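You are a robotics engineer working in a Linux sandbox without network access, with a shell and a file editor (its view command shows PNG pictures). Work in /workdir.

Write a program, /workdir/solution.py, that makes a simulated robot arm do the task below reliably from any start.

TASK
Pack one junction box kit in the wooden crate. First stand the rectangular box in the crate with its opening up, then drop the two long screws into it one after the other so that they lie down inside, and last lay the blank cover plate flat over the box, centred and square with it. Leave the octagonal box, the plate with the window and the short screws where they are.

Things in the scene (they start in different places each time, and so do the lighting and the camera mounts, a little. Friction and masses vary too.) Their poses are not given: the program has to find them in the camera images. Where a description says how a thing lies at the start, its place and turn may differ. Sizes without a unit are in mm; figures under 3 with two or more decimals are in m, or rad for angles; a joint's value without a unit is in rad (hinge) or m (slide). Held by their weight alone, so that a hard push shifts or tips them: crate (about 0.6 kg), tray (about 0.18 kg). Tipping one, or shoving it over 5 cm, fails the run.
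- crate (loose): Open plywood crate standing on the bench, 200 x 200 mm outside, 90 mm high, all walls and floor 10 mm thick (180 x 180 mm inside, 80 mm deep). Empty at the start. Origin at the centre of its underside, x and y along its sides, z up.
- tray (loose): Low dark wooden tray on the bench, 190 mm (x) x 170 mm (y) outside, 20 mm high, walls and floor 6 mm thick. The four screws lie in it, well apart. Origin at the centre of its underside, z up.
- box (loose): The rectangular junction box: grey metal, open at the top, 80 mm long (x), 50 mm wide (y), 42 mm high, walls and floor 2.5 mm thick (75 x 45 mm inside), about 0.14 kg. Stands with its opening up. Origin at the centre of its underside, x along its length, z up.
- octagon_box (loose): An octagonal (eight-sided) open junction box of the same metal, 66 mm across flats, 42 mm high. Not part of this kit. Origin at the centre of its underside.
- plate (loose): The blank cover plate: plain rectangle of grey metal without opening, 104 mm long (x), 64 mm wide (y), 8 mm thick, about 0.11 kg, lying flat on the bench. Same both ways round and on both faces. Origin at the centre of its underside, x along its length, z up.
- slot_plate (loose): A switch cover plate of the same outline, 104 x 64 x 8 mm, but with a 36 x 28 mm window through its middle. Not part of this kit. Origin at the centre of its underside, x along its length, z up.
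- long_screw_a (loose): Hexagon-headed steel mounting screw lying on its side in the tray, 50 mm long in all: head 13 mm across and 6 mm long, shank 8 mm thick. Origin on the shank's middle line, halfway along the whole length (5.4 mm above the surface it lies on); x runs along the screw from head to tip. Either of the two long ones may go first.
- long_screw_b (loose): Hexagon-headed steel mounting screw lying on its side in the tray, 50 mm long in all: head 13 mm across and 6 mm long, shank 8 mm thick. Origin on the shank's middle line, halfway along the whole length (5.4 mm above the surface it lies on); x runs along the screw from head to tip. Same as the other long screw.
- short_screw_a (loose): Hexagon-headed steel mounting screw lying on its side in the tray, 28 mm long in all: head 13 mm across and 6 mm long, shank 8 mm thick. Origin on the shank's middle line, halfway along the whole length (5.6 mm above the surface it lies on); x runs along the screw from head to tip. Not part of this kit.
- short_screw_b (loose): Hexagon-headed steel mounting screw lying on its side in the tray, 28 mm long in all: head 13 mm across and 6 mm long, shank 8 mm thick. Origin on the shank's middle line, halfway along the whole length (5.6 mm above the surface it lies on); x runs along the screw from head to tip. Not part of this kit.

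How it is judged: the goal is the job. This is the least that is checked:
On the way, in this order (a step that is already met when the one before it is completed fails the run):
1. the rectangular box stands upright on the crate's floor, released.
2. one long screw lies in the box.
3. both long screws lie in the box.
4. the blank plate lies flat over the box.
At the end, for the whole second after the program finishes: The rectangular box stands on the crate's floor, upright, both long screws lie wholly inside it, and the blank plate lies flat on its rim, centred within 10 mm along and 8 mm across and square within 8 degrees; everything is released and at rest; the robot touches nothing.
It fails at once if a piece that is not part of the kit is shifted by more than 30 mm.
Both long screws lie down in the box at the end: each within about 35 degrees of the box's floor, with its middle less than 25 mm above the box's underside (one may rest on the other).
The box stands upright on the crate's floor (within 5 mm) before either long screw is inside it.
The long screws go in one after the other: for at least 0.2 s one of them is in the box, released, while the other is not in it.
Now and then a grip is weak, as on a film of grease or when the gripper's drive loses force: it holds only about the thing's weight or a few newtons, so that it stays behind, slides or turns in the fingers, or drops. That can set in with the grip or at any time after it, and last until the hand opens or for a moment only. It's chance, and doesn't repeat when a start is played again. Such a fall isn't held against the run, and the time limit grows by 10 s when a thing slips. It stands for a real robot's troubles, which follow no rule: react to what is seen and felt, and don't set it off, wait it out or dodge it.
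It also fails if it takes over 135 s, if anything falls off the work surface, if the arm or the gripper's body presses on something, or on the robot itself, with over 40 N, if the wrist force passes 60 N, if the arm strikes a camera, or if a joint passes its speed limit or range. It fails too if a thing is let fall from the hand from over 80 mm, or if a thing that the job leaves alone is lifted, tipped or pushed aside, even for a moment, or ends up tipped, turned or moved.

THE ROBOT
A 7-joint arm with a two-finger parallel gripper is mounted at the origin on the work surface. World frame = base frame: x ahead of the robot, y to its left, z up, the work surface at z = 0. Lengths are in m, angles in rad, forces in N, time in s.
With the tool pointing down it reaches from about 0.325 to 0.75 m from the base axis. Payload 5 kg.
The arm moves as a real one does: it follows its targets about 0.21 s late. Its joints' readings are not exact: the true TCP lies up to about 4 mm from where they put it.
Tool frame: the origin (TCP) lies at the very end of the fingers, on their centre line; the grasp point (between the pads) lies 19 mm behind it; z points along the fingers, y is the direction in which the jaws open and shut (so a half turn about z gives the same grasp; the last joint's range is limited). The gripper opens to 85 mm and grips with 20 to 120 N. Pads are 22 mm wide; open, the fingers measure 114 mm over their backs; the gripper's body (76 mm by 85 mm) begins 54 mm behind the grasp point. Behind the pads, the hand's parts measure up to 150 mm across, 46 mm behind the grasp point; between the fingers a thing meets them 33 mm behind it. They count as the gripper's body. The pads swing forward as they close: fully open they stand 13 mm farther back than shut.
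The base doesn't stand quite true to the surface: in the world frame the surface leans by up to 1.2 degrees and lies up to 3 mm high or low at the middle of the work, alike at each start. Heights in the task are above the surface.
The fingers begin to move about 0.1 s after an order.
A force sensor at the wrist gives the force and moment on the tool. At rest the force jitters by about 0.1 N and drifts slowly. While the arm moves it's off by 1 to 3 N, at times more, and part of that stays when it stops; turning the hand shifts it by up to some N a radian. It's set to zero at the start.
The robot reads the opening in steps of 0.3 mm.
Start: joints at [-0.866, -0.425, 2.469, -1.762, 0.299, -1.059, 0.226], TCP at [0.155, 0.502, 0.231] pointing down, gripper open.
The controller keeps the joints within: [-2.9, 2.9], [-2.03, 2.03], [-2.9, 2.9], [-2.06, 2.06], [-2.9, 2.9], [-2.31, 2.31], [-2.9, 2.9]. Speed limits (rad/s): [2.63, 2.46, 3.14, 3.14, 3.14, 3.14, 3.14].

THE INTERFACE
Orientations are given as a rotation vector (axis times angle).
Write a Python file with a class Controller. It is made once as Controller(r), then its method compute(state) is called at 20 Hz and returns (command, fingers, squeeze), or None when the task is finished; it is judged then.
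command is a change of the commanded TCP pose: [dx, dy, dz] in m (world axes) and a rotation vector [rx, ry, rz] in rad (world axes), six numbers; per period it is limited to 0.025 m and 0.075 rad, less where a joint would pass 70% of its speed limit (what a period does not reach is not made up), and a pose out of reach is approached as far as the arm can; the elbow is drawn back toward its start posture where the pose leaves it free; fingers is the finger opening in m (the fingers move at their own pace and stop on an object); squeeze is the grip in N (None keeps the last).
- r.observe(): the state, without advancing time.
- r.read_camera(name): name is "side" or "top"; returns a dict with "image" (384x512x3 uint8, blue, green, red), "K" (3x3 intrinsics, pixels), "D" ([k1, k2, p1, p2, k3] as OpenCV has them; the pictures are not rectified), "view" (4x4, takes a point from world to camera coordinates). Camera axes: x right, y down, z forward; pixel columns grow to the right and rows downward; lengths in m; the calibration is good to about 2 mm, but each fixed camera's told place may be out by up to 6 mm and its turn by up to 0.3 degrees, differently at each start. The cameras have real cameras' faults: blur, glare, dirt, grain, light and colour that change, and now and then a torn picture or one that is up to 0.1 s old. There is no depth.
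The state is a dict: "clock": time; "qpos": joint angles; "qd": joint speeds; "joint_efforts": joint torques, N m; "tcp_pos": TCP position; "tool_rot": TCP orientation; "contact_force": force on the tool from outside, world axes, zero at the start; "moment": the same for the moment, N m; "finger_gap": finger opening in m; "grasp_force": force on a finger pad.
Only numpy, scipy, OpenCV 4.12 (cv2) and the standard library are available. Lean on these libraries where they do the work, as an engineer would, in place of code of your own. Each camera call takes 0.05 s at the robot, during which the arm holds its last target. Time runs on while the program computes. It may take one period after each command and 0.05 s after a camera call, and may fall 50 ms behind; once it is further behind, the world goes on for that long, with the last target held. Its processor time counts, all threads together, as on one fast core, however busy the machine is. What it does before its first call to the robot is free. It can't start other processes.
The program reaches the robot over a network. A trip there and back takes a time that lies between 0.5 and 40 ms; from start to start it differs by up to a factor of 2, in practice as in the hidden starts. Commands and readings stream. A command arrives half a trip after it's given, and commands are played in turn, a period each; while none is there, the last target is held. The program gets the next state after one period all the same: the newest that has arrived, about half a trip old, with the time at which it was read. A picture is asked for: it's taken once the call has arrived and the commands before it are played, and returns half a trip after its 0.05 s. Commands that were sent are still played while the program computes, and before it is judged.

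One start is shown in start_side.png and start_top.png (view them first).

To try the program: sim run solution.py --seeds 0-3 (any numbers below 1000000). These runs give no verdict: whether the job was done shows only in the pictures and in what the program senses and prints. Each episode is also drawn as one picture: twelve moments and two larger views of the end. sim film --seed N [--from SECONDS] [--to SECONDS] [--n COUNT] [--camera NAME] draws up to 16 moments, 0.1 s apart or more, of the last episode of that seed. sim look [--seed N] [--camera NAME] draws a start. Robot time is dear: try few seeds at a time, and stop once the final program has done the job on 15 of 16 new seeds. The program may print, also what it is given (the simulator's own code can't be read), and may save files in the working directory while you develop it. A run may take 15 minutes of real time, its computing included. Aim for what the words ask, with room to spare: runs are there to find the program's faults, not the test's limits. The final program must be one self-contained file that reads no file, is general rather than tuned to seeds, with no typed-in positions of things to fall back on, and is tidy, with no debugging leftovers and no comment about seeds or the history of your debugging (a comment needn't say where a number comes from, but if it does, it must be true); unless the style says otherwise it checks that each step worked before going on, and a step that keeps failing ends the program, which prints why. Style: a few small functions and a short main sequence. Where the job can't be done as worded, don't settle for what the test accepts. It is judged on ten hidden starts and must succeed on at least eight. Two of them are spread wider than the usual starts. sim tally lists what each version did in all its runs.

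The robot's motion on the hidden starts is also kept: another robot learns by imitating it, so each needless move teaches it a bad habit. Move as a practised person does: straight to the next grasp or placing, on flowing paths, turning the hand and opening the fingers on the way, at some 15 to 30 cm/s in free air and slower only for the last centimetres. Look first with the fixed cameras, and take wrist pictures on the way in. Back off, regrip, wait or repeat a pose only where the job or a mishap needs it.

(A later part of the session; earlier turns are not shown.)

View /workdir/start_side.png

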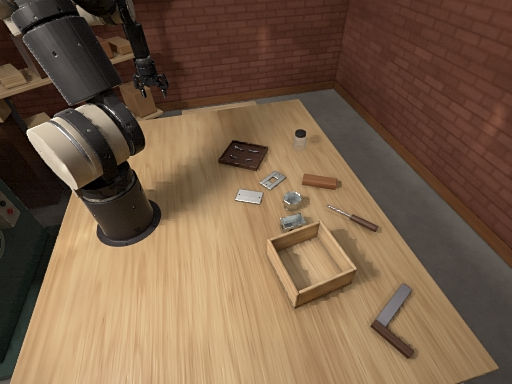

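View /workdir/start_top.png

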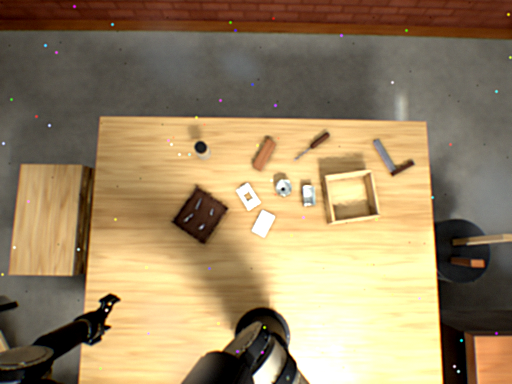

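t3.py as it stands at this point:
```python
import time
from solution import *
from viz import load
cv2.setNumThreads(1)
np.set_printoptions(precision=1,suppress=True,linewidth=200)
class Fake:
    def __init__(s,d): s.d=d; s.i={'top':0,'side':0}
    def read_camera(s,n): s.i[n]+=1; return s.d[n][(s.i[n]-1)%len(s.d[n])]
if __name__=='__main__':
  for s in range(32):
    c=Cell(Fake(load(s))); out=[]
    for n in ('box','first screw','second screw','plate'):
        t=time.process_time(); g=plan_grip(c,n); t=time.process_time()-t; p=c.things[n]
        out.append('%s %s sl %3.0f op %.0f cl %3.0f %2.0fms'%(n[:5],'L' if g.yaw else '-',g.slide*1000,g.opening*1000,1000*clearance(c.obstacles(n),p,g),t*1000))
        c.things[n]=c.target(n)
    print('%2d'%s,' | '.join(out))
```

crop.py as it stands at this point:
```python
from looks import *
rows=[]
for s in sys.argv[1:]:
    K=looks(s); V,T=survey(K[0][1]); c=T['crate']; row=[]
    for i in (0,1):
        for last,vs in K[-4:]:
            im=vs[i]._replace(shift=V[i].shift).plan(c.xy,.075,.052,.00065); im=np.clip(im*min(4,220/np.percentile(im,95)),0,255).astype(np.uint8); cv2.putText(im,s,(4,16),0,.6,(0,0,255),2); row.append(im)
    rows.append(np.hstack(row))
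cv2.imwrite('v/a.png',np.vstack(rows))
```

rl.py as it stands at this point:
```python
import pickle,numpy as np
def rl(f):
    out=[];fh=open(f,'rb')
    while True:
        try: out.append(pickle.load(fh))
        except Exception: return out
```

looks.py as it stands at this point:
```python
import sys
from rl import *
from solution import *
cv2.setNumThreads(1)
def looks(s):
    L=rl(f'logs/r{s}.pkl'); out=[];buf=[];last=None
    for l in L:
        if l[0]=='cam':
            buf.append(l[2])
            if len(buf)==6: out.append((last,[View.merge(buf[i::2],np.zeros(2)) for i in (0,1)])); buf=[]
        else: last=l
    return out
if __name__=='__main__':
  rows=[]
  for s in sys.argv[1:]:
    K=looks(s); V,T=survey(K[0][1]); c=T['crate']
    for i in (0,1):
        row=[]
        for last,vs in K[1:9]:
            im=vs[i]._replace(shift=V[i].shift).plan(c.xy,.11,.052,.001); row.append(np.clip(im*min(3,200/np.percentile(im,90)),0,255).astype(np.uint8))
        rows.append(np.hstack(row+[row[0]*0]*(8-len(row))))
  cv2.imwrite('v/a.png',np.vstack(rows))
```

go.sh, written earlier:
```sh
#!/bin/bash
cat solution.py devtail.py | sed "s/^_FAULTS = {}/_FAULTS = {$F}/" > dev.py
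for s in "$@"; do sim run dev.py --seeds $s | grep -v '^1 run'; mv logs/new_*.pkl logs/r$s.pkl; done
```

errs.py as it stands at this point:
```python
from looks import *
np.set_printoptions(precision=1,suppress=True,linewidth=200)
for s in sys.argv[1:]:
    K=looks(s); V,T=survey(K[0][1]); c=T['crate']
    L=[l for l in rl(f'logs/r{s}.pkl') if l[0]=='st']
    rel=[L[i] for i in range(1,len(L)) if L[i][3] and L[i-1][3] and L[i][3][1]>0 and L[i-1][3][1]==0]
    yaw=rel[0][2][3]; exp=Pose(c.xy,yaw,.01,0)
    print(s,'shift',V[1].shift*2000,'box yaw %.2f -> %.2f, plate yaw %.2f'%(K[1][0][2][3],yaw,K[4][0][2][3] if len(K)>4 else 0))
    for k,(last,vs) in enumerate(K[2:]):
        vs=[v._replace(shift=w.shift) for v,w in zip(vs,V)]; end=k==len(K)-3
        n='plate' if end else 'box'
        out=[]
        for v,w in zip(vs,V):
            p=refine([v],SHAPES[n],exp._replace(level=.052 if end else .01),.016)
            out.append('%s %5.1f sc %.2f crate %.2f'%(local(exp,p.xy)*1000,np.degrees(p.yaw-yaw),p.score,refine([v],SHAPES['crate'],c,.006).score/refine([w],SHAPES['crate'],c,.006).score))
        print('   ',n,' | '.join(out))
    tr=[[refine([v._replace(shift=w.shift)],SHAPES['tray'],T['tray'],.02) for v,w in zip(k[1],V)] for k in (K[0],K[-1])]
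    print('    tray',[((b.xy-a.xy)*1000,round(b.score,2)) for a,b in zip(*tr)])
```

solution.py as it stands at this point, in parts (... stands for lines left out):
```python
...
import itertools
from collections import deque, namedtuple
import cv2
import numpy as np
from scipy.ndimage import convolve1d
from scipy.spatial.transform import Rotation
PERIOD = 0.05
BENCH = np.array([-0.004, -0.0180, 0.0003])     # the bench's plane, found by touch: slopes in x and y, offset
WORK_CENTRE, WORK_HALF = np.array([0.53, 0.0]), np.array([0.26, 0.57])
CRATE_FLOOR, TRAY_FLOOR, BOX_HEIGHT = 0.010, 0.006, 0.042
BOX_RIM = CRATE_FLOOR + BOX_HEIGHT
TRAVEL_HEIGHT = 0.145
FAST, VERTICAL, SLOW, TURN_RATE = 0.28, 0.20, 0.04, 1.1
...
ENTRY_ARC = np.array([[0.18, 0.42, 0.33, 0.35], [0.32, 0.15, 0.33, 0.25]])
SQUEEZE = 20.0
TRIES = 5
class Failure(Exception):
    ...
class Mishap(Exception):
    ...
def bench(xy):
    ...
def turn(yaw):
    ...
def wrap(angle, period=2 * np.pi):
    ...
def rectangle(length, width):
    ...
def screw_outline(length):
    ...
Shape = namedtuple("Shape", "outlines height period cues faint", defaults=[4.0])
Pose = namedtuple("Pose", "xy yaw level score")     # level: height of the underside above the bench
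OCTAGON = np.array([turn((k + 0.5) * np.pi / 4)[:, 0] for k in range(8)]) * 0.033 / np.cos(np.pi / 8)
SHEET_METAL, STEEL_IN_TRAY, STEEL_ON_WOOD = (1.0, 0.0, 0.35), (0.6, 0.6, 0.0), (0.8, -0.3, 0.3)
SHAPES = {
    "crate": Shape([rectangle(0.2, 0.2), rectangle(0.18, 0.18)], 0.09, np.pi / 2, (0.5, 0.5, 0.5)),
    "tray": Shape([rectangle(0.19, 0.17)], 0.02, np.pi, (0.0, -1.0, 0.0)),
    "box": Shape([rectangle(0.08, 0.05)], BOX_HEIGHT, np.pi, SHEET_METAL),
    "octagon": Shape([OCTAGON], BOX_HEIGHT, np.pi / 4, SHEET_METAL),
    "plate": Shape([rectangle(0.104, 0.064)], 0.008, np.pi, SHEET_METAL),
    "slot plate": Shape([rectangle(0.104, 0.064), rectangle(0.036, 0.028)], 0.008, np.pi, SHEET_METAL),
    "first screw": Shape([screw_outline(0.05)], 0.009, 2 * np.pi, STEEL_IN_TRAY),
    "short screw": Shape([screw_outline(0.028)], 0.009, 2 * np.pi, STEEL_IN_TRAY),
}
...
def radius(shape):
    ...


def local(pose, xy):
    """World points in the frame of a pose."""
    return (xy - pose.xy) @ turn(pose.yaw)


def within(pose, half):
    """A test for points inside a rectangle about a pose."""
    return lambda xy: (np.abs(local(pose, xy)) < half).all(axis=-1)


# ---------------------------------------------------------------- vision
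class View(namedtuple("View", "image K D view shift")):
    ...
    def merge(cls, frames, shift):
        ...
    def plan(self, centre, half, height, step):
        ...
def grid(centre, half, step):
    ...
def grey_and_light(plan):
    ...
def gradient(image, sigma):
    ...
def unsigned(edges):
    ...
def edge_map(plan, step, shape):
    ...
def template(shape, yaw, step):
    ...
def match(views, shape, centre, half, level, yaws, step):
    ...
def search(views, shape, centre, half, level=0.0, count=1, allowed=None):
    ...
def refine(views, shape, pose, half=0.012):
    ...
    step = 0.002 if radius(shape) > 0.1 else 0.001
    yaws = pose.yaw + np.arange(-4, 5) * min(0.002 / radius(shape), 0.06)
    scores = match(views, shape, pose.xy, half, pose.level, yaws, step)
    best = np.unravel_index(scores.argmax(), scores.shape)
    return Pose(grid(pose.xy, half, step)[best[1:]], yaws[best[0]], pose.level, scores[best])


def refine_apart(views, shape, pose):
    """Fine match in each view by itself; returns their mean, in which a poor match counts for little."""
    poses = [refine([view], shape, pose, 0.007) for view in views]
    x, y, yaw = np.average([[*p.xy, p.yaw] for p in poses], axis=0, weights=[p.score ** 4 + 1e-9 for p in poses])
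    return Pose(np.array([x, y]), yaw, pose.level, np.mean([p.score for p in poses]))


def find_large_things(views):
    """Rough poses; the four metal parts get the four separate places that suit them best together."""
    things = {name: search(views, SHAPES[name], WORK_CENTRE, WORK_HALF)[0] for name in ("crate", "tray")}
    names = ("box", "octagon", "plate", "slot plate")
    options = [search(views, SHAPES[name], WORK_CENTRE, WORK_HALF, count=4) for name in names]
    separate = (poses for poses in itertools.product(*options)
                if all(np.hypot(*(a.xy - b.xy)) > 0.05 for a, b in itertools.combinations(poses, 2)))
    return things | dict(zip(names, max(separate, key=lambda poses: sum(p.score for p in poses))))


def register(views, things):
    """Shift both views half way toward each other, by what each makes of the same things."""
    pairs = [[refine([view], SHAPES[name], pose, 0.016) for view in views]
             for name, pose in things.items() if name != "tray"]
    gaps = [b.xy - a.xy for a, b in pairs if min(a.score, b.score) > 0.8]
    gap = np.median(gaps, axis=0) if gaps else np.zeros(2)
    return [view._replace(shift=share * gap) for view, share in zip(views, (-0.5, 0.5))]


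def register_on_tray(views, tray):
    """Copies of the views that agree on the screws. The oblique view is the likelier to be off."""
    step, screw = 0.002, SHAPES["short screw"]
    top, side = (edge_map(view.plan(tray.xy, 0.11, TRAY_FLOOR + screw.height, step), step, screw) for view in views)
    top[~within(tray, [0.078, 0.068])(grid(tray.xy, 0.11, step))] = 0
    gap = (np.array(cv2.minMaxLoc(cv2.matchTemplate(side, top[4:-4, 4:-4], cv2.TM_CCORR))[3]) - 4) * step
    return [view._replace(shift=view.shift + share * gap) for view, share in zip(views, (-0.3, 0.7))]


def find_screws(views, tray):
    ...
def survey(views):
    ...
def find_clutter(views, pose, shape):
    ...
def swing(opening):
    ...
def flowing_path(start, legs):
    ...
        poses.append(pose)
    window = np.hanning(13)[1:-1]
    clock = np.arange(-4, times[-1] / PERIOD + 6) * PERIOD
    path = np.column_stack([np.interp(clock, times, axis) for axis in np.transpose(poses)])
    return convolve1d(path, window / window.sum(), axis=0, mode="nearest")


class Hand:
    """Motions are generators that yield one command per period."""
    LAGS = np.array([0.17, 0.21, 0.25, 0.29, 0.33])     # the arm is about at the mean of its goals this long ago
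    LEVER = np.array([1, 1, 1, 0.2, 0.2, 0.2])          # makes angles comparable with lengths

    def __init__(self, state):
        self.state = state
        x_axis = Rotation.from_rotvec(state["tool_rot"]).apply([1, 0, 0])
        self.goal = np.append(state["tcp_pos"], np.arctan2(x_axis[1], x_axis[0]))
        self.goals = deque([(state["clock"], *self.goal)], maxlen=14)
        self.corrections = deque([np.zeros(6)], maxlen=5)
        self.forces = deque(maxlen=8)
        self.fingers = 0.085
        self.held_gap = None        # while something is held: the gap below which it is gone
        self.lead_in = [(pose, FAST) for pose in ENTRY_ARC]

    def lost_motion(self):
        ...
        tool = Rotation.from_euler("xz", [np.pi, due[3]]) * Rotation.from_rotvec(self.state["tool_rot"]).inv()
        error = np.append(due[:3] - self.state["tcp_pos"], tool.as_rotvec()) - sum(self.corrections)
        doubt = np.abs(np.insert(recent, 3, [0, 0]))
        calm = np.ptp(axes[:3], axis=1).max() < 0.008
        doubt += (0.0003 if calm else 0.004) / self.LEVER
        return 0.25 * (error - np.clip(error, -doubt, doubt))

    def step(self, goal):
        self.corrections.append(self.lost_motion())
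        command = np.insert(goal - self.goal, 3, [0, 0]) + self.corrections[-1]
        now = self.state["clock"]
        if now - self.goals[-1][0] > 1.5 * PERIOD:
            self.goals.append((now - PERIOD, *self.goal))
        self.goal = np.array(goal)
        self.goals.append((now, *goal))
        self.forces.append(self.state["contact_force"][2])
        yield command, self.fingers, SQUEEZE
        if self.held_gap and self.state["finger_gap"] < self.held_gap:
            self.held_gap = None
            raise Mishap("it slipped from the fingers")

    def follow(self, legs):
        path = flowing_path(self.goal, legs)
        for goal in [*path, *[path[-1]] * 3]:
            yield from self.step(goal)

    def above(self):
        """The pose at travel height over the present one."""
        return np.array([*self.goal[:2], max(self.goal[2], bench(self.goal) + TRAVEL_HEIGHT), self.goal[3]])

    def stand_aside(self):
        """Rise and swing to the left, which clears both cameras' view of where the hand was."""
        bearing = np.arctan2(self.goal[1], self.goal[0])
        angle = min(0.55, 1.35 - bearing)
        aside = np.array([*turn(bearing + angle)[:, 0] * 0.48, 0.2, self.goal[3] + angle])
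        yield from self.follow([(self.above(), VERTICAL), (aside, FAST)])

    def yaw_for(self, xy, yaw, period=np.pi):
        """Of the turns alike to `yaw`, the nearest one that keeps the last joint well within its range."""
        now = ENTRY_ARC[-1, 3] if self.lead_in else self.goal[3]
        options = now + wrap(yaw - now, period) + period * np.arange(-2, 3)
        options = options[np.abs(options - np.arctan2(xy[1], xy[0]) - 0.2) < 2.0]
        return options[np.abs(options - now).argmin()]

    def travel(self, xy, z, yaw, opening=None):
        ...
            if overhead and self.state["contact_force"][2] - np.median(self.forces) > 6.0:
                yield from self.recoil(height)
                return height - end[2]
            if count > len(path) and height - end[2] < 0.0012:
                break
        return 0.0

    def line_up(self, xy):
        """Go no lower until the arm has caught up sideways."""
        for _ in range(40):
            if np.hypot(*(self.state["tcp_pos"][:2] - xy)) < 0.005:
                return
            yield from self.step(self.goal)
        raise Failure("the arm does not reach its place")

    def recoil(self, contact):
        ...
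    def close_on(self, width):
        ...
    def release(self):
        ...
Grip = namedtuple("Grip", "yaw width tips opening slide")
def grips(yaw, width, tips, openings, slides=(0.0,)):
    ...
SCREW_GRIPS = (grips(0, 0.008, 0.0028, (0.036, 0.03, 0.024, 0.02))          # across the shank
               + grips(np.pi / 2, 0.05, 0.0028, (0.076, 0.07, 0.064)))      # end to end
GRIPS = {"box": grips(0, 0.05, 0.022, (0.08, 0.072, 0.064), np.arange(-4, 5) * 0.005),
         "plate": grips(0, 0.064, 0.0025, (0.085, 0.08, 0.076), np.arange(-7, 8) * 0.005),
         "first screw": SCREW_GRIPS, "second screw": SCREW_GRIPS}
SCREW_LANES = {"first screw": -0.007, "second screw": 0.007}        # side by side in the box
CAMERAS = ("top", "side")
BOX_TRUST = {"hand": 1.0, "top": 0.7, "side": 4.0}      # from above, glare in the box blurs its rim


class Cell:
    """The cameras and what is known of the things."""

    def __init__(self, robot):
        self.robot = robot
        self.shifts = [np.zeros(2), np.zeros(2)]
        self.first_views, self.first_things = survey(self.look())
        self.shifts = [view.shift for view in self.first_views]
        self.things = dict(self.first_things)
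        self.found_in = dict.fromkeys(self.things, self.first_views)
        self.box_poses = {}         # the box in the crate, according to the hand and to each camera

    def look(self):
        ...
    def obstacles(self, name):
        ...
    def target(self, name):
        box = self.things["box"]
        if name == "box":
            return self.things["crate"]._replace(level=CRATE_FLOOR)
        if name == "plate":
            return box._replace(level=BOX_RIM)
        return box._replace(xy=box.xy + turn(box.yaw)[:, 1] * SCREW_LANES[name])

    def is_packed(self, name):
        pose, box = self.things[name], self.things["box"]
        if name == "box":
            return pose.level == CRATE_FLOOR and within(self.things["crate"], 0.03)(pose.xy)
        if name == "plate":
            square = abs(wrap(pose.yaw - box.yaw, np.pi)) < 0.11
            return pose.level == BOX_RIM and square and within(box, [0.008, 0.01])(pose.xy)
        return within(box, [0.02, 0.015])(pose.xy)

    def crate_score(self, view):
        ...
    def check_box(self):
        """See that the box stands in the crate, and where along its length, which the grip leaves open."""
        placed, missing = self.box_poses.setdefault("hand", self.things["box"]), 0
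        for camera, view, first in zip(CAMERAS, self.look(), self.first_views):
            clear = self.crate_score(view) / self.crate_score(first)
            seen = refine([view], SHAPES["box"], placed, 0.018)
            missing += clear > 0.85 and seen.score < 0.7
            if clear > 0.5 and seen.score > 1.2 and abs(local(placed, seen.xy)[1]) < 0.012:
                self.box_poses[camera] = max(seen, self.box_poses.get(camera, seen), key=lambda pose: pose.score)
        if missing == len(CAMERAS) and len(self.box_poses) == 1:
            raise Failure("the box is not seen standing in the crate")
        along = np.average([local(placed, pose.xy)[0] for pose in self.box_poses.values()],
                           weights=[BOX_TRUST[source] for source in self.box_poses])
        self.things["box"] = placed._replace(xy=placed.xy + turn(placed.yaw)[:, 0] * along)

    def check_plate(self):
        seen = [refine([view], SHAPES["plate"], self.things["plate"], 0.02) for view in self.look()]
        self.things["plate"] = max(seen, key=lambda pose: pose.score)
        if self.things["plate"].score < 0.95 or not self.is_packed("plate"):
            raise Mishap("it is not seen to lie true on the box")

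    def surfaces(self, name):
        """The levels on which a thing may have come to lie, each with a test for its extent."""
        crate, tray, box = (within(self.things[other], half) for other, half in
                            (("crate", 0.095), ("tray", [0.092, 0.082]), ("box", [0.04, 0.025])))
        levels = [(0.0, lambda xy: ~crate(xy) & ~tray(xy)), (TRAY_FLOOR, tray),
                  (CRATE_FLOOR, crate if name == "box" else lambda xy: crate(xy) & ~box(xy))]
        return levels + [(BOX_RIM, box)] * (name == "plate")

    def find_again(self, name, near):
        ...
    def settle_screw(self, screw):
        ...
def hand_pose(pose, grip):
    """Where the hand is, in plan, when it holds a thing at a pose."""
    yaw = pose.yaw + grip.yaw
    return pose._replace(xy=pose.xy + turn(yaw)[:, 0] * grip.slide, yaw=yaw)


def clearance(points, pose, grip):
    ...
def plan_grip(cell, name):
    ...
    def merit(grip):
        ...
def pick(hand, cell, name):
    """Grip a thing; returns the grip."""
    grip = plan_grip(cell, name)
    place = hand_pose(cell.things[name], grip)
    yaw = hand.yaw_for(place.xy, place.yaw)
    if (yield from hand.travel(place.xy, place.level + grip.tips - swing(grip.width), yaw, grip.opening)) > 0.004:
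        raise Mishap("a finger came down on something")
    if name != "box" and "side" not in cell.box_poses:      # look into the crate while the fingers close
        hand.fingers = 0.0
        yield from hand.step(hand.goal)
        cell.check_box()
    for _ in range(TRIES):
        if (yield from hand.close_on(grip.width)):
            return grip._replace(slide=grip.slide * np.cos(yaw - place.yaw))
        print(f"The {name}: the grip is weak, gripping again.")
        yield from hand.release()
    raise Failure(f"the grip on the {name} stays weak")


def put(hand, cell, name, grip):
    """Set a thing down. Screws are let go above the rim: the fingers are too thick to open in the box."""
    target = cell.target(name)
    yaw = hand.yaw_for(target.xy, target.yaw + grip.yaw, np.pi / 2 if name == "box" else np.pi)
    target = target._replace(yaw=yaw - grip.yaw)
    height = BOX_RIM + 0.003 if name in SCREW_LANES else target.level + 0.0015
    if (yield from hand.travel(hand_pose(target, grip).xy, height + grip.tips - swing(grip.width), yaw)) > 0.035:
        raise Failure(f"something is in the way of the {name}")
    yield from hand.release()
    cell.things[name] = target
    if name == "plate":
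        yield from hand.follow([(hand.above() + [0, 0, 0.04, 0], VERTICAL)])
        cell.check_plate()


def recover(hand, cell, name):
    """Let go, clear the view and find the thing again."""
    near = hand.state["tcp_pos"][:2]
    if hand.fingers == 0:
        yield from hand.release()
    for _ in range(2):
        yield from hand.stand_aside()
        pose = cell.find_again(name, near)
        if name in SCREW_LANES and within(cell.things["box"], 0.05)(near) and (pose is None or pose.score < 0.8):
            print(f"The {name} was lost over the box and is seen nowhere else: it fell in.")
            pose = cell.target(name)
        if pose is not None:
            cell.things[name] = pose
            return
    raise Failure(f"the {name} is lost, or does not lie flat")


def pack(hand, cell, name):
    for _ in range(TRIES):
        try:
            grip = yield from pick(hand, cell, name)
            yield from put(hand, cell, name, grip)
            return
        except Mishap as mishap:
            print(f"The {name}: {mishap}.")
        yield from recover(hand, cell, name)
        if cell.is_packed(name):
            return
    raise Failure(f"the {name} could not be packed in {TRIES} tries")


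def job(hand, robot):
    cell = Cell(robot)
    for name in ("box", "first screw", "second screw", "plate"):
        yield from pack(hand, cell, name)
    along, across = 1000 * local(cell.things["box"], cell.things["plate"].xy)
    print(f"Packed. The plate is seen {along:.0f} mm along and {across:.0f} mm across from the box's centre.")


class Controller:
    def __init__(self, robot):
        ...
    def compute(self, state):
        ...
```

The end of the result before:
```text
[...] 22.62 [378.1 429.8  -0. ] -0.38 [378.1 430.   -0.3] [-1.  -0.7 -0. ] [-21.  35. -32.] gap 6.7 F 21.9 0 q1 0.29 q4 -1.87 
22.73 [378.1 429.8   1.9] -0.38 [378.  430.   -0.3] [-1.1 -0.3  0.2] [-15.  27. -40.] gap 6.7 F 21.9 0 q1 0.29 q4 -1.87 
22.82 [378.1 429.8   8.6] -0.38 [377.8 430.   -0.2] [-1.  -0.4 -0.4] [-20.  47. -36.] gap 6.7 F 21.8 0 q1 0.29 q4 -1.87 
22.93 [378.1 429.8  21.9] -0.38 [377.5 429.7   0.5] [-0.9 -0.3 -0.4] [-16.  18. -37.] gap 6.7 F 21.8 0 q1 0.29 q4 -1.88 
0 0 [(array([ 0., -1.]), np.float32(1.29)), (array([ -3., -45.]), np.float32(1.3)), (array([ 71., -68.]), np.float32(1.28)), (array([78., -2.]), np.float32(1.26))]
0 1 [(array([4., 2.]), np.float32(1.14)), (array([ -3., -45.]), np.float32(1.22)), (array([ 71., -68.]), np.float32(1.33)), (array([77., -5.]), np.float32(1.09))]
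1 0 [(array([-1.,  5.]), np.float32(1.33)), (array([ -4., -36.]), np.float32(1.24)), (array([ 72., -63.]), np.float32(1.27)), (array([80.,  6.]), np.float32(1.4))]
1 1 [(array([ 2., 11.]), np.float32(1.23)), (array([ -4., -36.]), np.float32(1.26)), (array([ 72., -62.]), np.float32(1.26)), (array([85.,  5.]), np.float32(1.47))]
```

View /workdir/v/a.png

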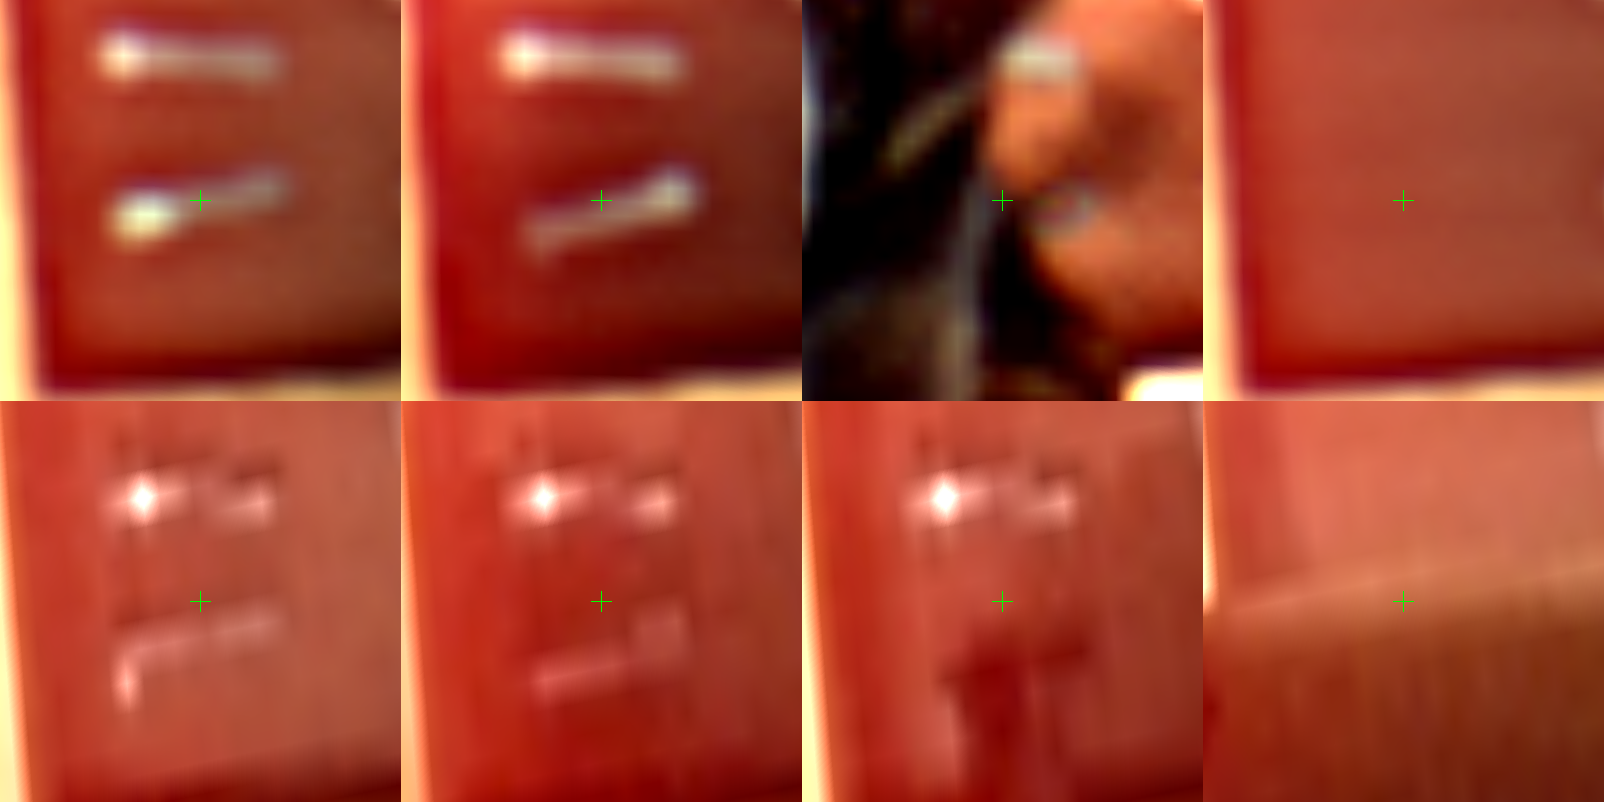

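```bash
cd /workdir && python - <<'E'
from t3 import *
np.set_printoptions(precision=2,suppress=True)
d=load(0); rng=np.random.default_rng(0); N=20000
def err(cam,P,dt,dr):
    V=np.asarray(d[cam][0]['view']); eye=-V[:3,:3].T@V[:3,3]; ray=np.array(P)-eye
    r=ray+np.cross(dr,ray); e=eye+dt; return (e+r*((P[2]-e[:,2])/r[:,2])[:,None]-P)[:,:2]*1000
E={c:(rng.normal(0,.002,(N,3))*1.2,rng.normal(0,np.radians(.1),(N,3))*1.2) for c in ('top','side')}
C=[.54,0,.02]; g0=err('side',C,*E['side'])-err('top',C,*E['top'])+rng.normal(0,1,(N,2))
print('gap centre',g0.std(0),'top',err('top',C,*E['top']).std(0),'W',[(-np.cov(err('top',C,*E['top'])[:,k],g0[:,k])[0,1]/g0[:,k].var()).round(2) for k in (0,1)])
for P in ([.48,.38,.01],[.48,-.35,.01]):
    t=err('top',P,*E['top']); g=err('side',P,*E['side'])-t+rng.normal(0,2,(N,2))
    for k in (0,1):
        A=np.c_[g0[:,k],g[:,k]-g0[:,k]]; w=np.linalg.lstsq(A,-t[:,k],rcond=None)[0]
        print(P,'xy'[k],'gap sd %.1f'%g[:,k].std(),w,'best %.1f now %.1f'%((t[:,k]+A@w).std(),(t[:,k]+A@[.5,.3]).std()),'alt %.1f'%(t[:,k]+A@[(.5,.4)[k],0]).std())
R=[]
for s in range(32):
    c=Cell(Fake(load(s))); V=c.first_views; W=register_on_tray(V,c.things['tray'])
    R.append([c.things['tray'].xy[1]*1000,*(V[1].shift-V[0].shift)*1000,*(W[1].shift-W[0].shift-V[1].shift+V[0].shift)*1000])
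R=np.array(R)
for m in (R[:,0]>0,R[:,0]<0): print(R[m,1:].mean(0),R[m,1:].std(0))
E
```

```text
gap centre [5.09 5.88] top [3.46 3.43] W [np.float64(0.47), np.float64(0.34)]
[0.48, 0.38, 0.01] x gap sd 5.7 [0.46 0.07] best 2.6 now 2.7 alt 2.6
[0.48, 0.38, 0.01] y gap sd 7.8 [ 0.39 -0.19] best 3.0 now 3.5 alt 3.0
[0.48, -0.35, 0.01] x gap sd 5.2 [0.5  0.27] best 2.5 now 2.5 alt 2.6
[0.48, -0.35, 0.01] y gap sd 5.5 [0.45 0.53] best 2.7 now 2.9 alt 3.1
[-1.75 -2.31 -0.88  3.12] [5.27 5.44 2.23 3.24]
[ 0.81  0.41  0.62 -1.88] [4.85 6.07 3.66 3.84]
```

```bash
cd /workdir && cp solution.py v17.py && python - <<'E'
s=open('solution.py').read()
def rep(a,b):
    global s
    assert s.count(a)==1,(a,s.count(a))
    s=s.replace(a,b)
def between(a,b,new):
    global s
    i=s.index(a); j=s.index(b,i); s=s[:i]+new+s[j:]
rep('''    """Shift both views half way toward each other, by what each makes of the same things."""''',
'''    """Shift the views together, by what each makes of the same things. The side view is less sure in y."""''')
rep('''zip(views, (-0.5, 0.5))]''','''zip(views, ([-0.5, -0.4], [0.5, 0.6]))]''')
rep('''    """Copies of the views that agree on the screws. The oblique view is the likelier to be off."""''',
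'''    """Shift the side view, whose error changes across the bench, to agree with the top view on the screws."""''')
rep('''    return [view._replace(shift=view.shift + share * gap) for view, share in zip(views, (-0.3, 0.7))]''',
'''    return [views[0], views[1]._replace(shift=views[1].shift + gap)]''')
between('def refine_apart','def find_large_things','''def refine_apart(views, shape, pose):
    """Fine match in each view by itself; returns a mean that leans to the better match and to the top view."""
    poses = [refine([view], shape, pose, 0.007) for view in views]
    weights = np.array([p.score ** 4 + 1e-9 for p in poses]) * [2, 1]
    x, y, yaw = np.average([[*p.xy, p.yaw] for p in poses], axis=0, weights=weights)
    return Pose(np.array([x, y]), yaw, pose.level, np.mean([p.score for p in poses]))


''')
rep('''def within(pose, half):''','''def slid(pose, distance):
    """A pose moved along its own x axis."""
    return pose._replace(xy=pose.xy + turn(pose.yaw)[:, 0] * distance)


def within(pose, half):''')
rep('''class Hand:
''','''# short: how far above its goal the hand was stopped; side: the way to go to slip past what it touched
Touch = namedtuple("Touch", "short side")


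class Hand:
''')
rep('self.forces = deque(maxlen=8)','self.loads = deque(maxlen=8)')
rep('self.forces.append(self.state["contact_force"][2])','self.loads.append(self.load())')
rep('''    def step(self, goal):''','''    def load(self):
        """The upward force on the hand and the moments about x and y."""
        return np.append(self.state["contact_force"][2], self.state["moment"][:2])

    def step(self, goal):''')
between('    def above(self)','    def stand_aside','''    def above(self, height=TRAVEL_HEIGHT):
        """The present pose, raised if need be to a height over the bench."""
        return np.array([*self.goal[:2], max(self.goal[2], bench(self.goal) + height), self.goal[3]])

''')
between('    def yaw_for','    def line_up','''    def yaw_for(self, xy, yaw):
        """Of `yaw` and its half turns, the nearest one that keeps the last joint well within its range."""
        now = ENTRY_ARC[-1, 3] if self.lead_in else self.goal[3]
        options = now + wrap(yaw - now, np.pi) + np.pi * np.arange(-2, 3)
        options = options[np.abs(options - np.arctan2(xy[1], xy[0]) - 0.2) < 2.0]
        return options[np.abs(options - now).argmin()]

    def route(self, hover):
        """Legs up and across to over a pose; a small shift needs only a small lift."""
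        if np.hypot(*(hover[:2] - self.goal[:2])) < 0.02 and abs(hover[3] - self.goal[3]) < 0.2:
            lifted = self.above(hover[2] - bench(hover))
            return [(lifted, SLOW), (np.array([*hover[:2], lifted[2], hover[3]]), SLOW)]
        start, self.lead_in = self.lead_in or [(self.above(), VERTICAL)], []
        return [*start, (np.array([*hover[:2], bench(hover) + TRAVEL_HEIGHT, hover[3]]), FAST)]

    def travel(self, xy, z, yaw, opening=None):
        """Up, across and down to a height over the bench, unless a touch stops the hand on its way down."""
        hover, end = (np.array([*xy, bench(xy) + height, yaw]) for height in (z + 0.012, z))
        path = flowing_path(self.goal, [*self.route(hover), (hover, VERTICAL), (end, SLOW)])
        for count, goal in enumerate([*path, *[end] * 20]):
            if opening and goal[2] > bench(goal) + TRAVEL_HEIGHT - 0.02:
                self.fingers = opening
            overhead = np.hypot(*(goal[:2] - xy)) < 0.002
            if overhead and goal[2] < hover[2]:
                yield from self.line_up(xy)
            yield from self.step(goal)
            height, (push, *moment) = self.state["tcp_pos"][2], self.load() - np.median(self.loads, axis=0)
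            if overhead and push > 6.0:
                yield from self.recoil(height)
                return Touch(height - end[2], turn(yaw)[:, 1] * np.sign(moment @ turn(yaw)[:, 0]))
            if count > len(path) and height - end[2] < 0.0012:
                break
        return Touch(0.0, np.zeros(2))

''')
rep('''"side": 4.0}''','''"side": 6.0}''')
rep('''according to the hand and to each camera
''','''according to the hand and to each camera
        self.offsets = {}           # per level: how far from where they are seen things were felt to lie
''')
rep('''        box = self.things["box"]
        if name == "box":
            return self.things["crate"]._replace(level=CRATE_FLOOR)
''','''        """A thing's place. The box is turned much as the plate lies, so that the cameras' error is alike for both."""
        box, crate, plate = (self.things[other] for other in ("box", "crate", "plate"))
        if name == "box":
            return crate._replace(yaw=plate.yaw + wrap(crate.yaw - plate.yaw, np.pi / 2), level=CRATE_FLOOR)
''')
rep('within(box, [0.008, 0.01])','within(box, [0.007, 0.008])')
rep('''placed._replace(xy=placed.xy + turn(placed.yaw)[:, 0] * along)''','slid(placed, along)')
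between('    def check_plate','    def surfaces','''    def sees_plate(self):
        """Whether the plate is seen where it was laid; notes where along its length, which the grip leaves open."""
        laid = self.things["plate"]
        seen = max((refine([view], SHAPES["plate"], laid, 0.02) for view in self.look()), key=lambda pose: pose.score)
        along, across = local(laid, seen.xy)
        if seen.score < 0.95 or abs(across) > 0.015:
            return False
        self.things["plate"] = slid(laid, along)
        return True

''')
rep('''    yaw = pose.yaw + grip.yaw
    return pose._replace(xy=pose.xy + turn(yaw)[:, 0] * grip.slide, yaw=yaw)''','''    return slid(pose._replace(yaw=pose.yaw + grip.yaw), grip.slide)''')
between('def pick(','    if name != "box" and "side"','''def lower_around(hand, cell, place, grip):
    """Bring the open fingers down around a thing, stepping sideways if one of them lands on it."""
    offset, yaw = cell.offsets.pop(place.level, np.zeros(2)), hand.yaw_for(place.xy, place.yaw)
    for _ in range(3):
        touch = yield from hand.travel(place.xy + offset, place.level + grip.tips - swing(grip.width), yaw, grip.opening)
        if touch.short < 0.004:
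            cell.offsets[place.level] = offset
            return
        print("A finger came down on something.")
        offset = offset + 0.006 * touch.side
    raise Mishap("the fingers do not get down around it")


def pick(hand, cell, name):
    """Grip a thing; returns the grip."""
    grip = plan_grip(cell, name)
    place = hand_pose(cell.things[name], grip)
    yield from lower_around(hand, cell, place, grip)
''')
rep('np.cos(yaw - place.yaw)','np.cos(hand.goal[3] - place.yaw)')
between('def put(','def recover','''def put(hand, cell, name, grip):
    """Set a thing down. Screws are let go above the rim: the fingers are too thick to open in the box."""
    target = cell.target(name)
    yaw = hand.yaw_for(target.xy, target.yaw + grip.yaw)
    target = target._replace(yaw=yaw - grip.yaw)
    height = BOX_RIM + 0.003 if name in SCREW_LANES else target.level + 0.0015
    touch = yield from hand.travel(hand_pose(target, grip).xy, height + grip.tips - swing(grip.width), yaw)
    if touch.short > 0.035:
        raise Failure(f"something is in the way of the {name}")
    yield from hand.release()
    cell.things[name] = target


def inspect_plate(hand, cell):
    yield from hand.follow([(hand.above(TRAVEL_HEIGHT + 0.04), VERTICAL)])
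    if not cell.sees_plate():
        yield from hand.stand_aside()
        if not cell.sees_plate():
            raise Mishap("it is not seen on the box")


''')
between('def pack(','def job','''def pack(hand, cell, name):
    for _ in range(TRIES):
        try:
            grip = yield from pick(hand, cell, name)
            yield from put(hand, cell, name, grip)
            if name == "plate":
                yield from inspect_plate(hand, cell)
        except Mishap as mishap:
            print(f"The {name}: {mishap}.")
            yield from recover(hand, cell, name)
        if cell.is_packed(name):
            return
        print(f"The {name} is not in its place yet.")
    raise Failure(f"the {name} could not be packed in {TRIES} tries")


''')
rep('''    along, across = 1000 * local(cell.things["box"], cell.things["plate"].xy)
    print(f"Packed. The plate is seen {along:.0f} mm along and {across:.0f} mm across from the box's centre.")
''','''    along = local(cell.things["box"], cell.things["plate"].xy)[0]
    print(f"Packed. Lengthwise, the plate is seen {1000 * abs(along):.0f} mm from the box's centre.")
''')
open('solution.py','w').write(s)
d=open('devtail.py').read()
i=d.index('_cp=Cell'); j=d.index('class Controller')
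d=d[:i]+'''_cp=Cell.sees_plate
def _cp2(s):
    r=_cp(s); print('  plate',r,(1000*local(s.things['box'],s.things['plate'].xy)).round(1)); return r
Cell.sees_plate=_cp2
'''+d[j:]
open('devtail.py','w').write(d)
E
awk 'length>120{print FILENAME": "FNR": "length}' solution.py; python t3.py | grep -E ' L |cl +-?[0-6] '
```

```text
solution.py: 587: 121
 2 box - sl   0 op 80 cl  51  6ms | first - sl   0 op 24 cl   6  1ms | secon - sl   0 op 30 cl   8  1ms | plate - sl   0 op 85 cl  16  9ms
 3 box - sl   0 op 80 cl  17  8ms | first - sl   0 op 36 cl  16  1ms | secon - sl   0 op 20 cl   6  1ms | plate - sl -35 op 85 cl  10  7ms
12 box - sl   0 op 80 cl 105  8ms | first - sl   0 op 24 cl   6  1ms | secon - sl   0 op 36 cl  30  1ms | plate - sl   0 op 85 cl  58  8ms
17 box - sl   0 op 80 cl  23  6ms | first L sl   0 op 76 cl  10  1ms | secon L sl   0 op 64 cl   3  1ms | plate - sl   0 op 85 cl  27  7ms
```

```bash
cd /workdir && python - <<'E'
s=open('solution.py').read()
a='''    for _ in range(3):
        touch = yield from hand.travel(place.xy + offset, place.level + grip.tips - swing(grip.width), yaw, grip.opening)
'''
b='''    height = place.level + grip.tips - swing(grip.width)
    for _ in range(3):
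        touch = yield from hand.travel(place.xy + offset, height, yaw, grip.opening)
'''
assert a in s; open('solution.py','w').write(s.replace(a,b))
E
F="" ./go.sh 102 103; python crop.py 102 103;  python - <<'E'
from rl import *
L=[l for l in rl('logs/r103.pkl') if l[0]=='st']
for l in L:
    if l[1]['contact_force'][2]>2.5 and l[3] and l[3][1]>0: print(l[1]['clock'],l[1]['tcp_pos'],l[1]['contact_force'],l[3][1])
E
```

View /workdir/v/a.png

```text
seed 102: ran (48.2 s, 1.23 s of it while the program computed)
  peaks (forces smoothed over 0.04 s; joint_speed as a share of its limit): {'wrist_N': 24.54, 'joint_speed': 0.5}
  printed:
      box along -4.4 {'top': -10.7};  box along -4.4 {'top': -10.7};  box along -4.4 {'top': -10.7};  plate True [-7.3  0. ]
    The plate is not in its place yet.
      box along -4.4 {'top': -10.7};  plate True [ 0.7 -0. ]
    Packed. Lengthwise, the plate is seen 1 mm from the box's centre.
seed 102 drawn, picture: /workdir/pics/film_57_102.png
seed 103: ran (42.25 s, 1.27 s of it while the program computed)
  peaks (forces smoothed over 0.04 s; joint_speed as a share of its limit): {'wrist_N': 25.25, 'joint_speed': 0.52}
  printed:
      box along -10.4 {'top': -14.4, 'side': -11.7};  plate True [ 0.2 -0. ]
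    Packed. Lengthwise, the plate is seen 0 mm from the box's centre.
seed 103 drawn, picture: /workdir/pics/film_58_103.png
Traceback (most recent call last):
  File "/workdir/crop.py", line 9, in <module>
    cv2.imwrite('v/a.png',np.vstack(rows))
                          ~~~~~~~~~^^^^^^
ValueError: all the input array dimensions except for the concatenation axis must match exactly, but along dimension 1, the array at index 0 has size 1848 and the array at index 1 has size 1386
```

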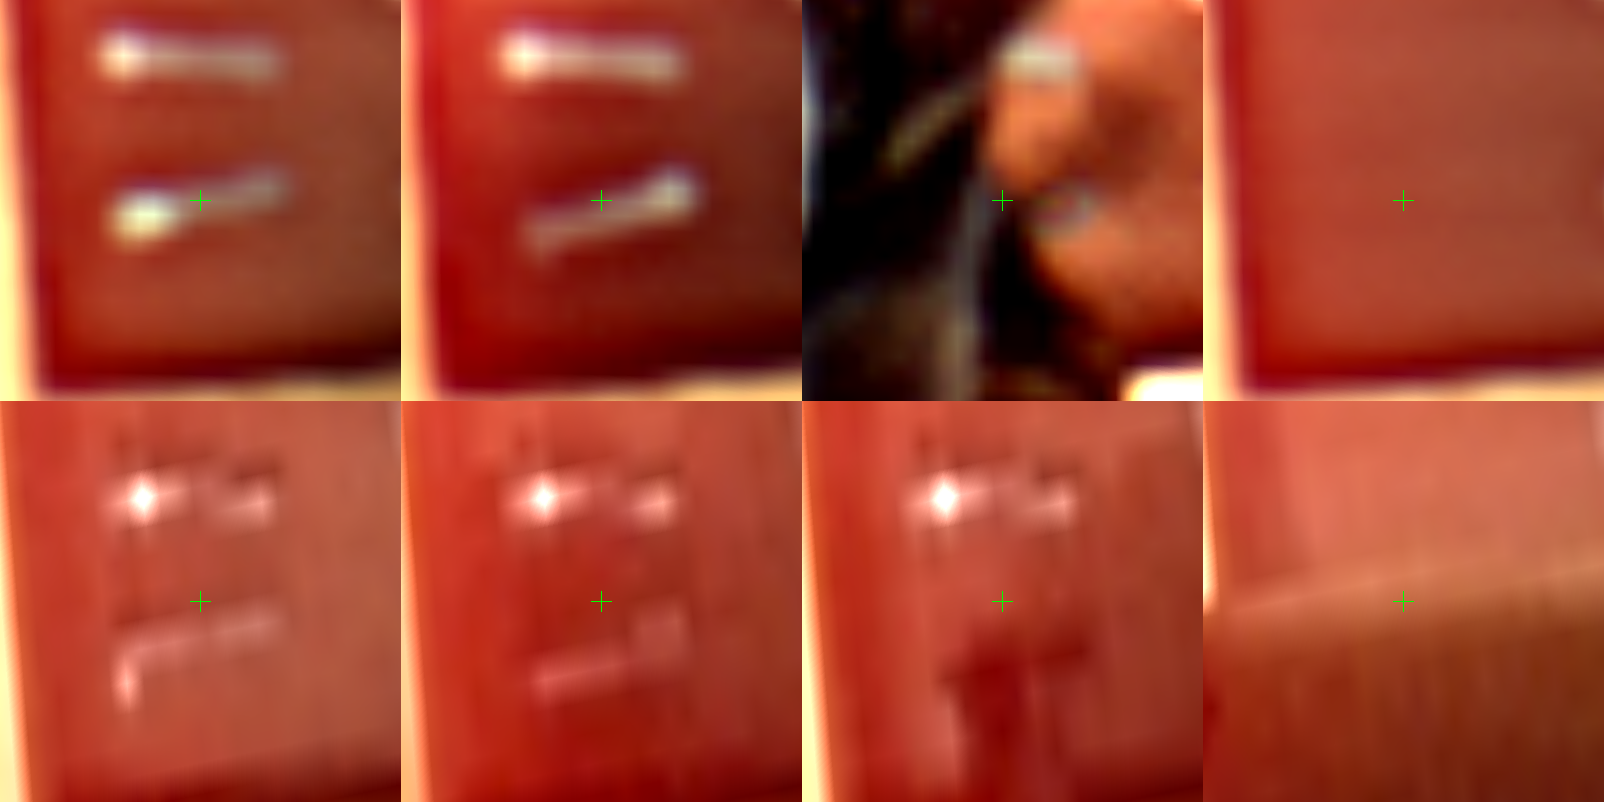

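```bash
cd /workdir && cat > ov.py <<'E'
from looks import *
np.set_printoptions(precision=1,suppress=True,linewidth=200)
rows=[]
for s in sys.argv[1:]:
    K=looks(s); V,T=survey(K[0][1]); c=T['crate']
    L=[l for l in rl(f'logs/r{s}.pkl') if l[0]=='st']
    yaw=next(l[2][3] for l in L if np.hypot(*(l[2][:2]-c.xy))<.03 and l[2][2]<.05)
    for i in (0,1):
        row=[]
        for last,vs in K[1:7]:
            v=vs[i]._replace(shift=V[i].shift); pl=last[2][2]>.17; n='plate' if pl else 'box'; lv=.052 if pl else .01
            p=refine([v],SHAPES[n],Pose(c.xy,yaw,lv,0),.02)
            im=v.plan(c.xy,.09,lv+SHAPES[n].height,.0006); im=np.clip(im*min(4,220/np.percentile(im,95)),0,255).astype(np.uint8)
            cv2.polylines(im,[np.round((SHAPES[n].outlines[0]@turn(p.yaw).T+p.xy-c.xy)/.0006+150).astype(np.int32)],True,(0,0,255))
            cv2.drawMarker(im,(150,150),(0,255,0)); cv2.putText(im,'%s %s %.2f'%(s,(p.xy-c.xy)*1000,p.score),(4,16),0,.5,(255,0,0),2); row.append(im)
        rows.append(np.hstack(row+[row[0]*0]*(6-len(row))))
cv2.imwrite('v/a.png',np.vstack(rows))
E
python ov.py 102 103
```

View /workdir/v/a.png

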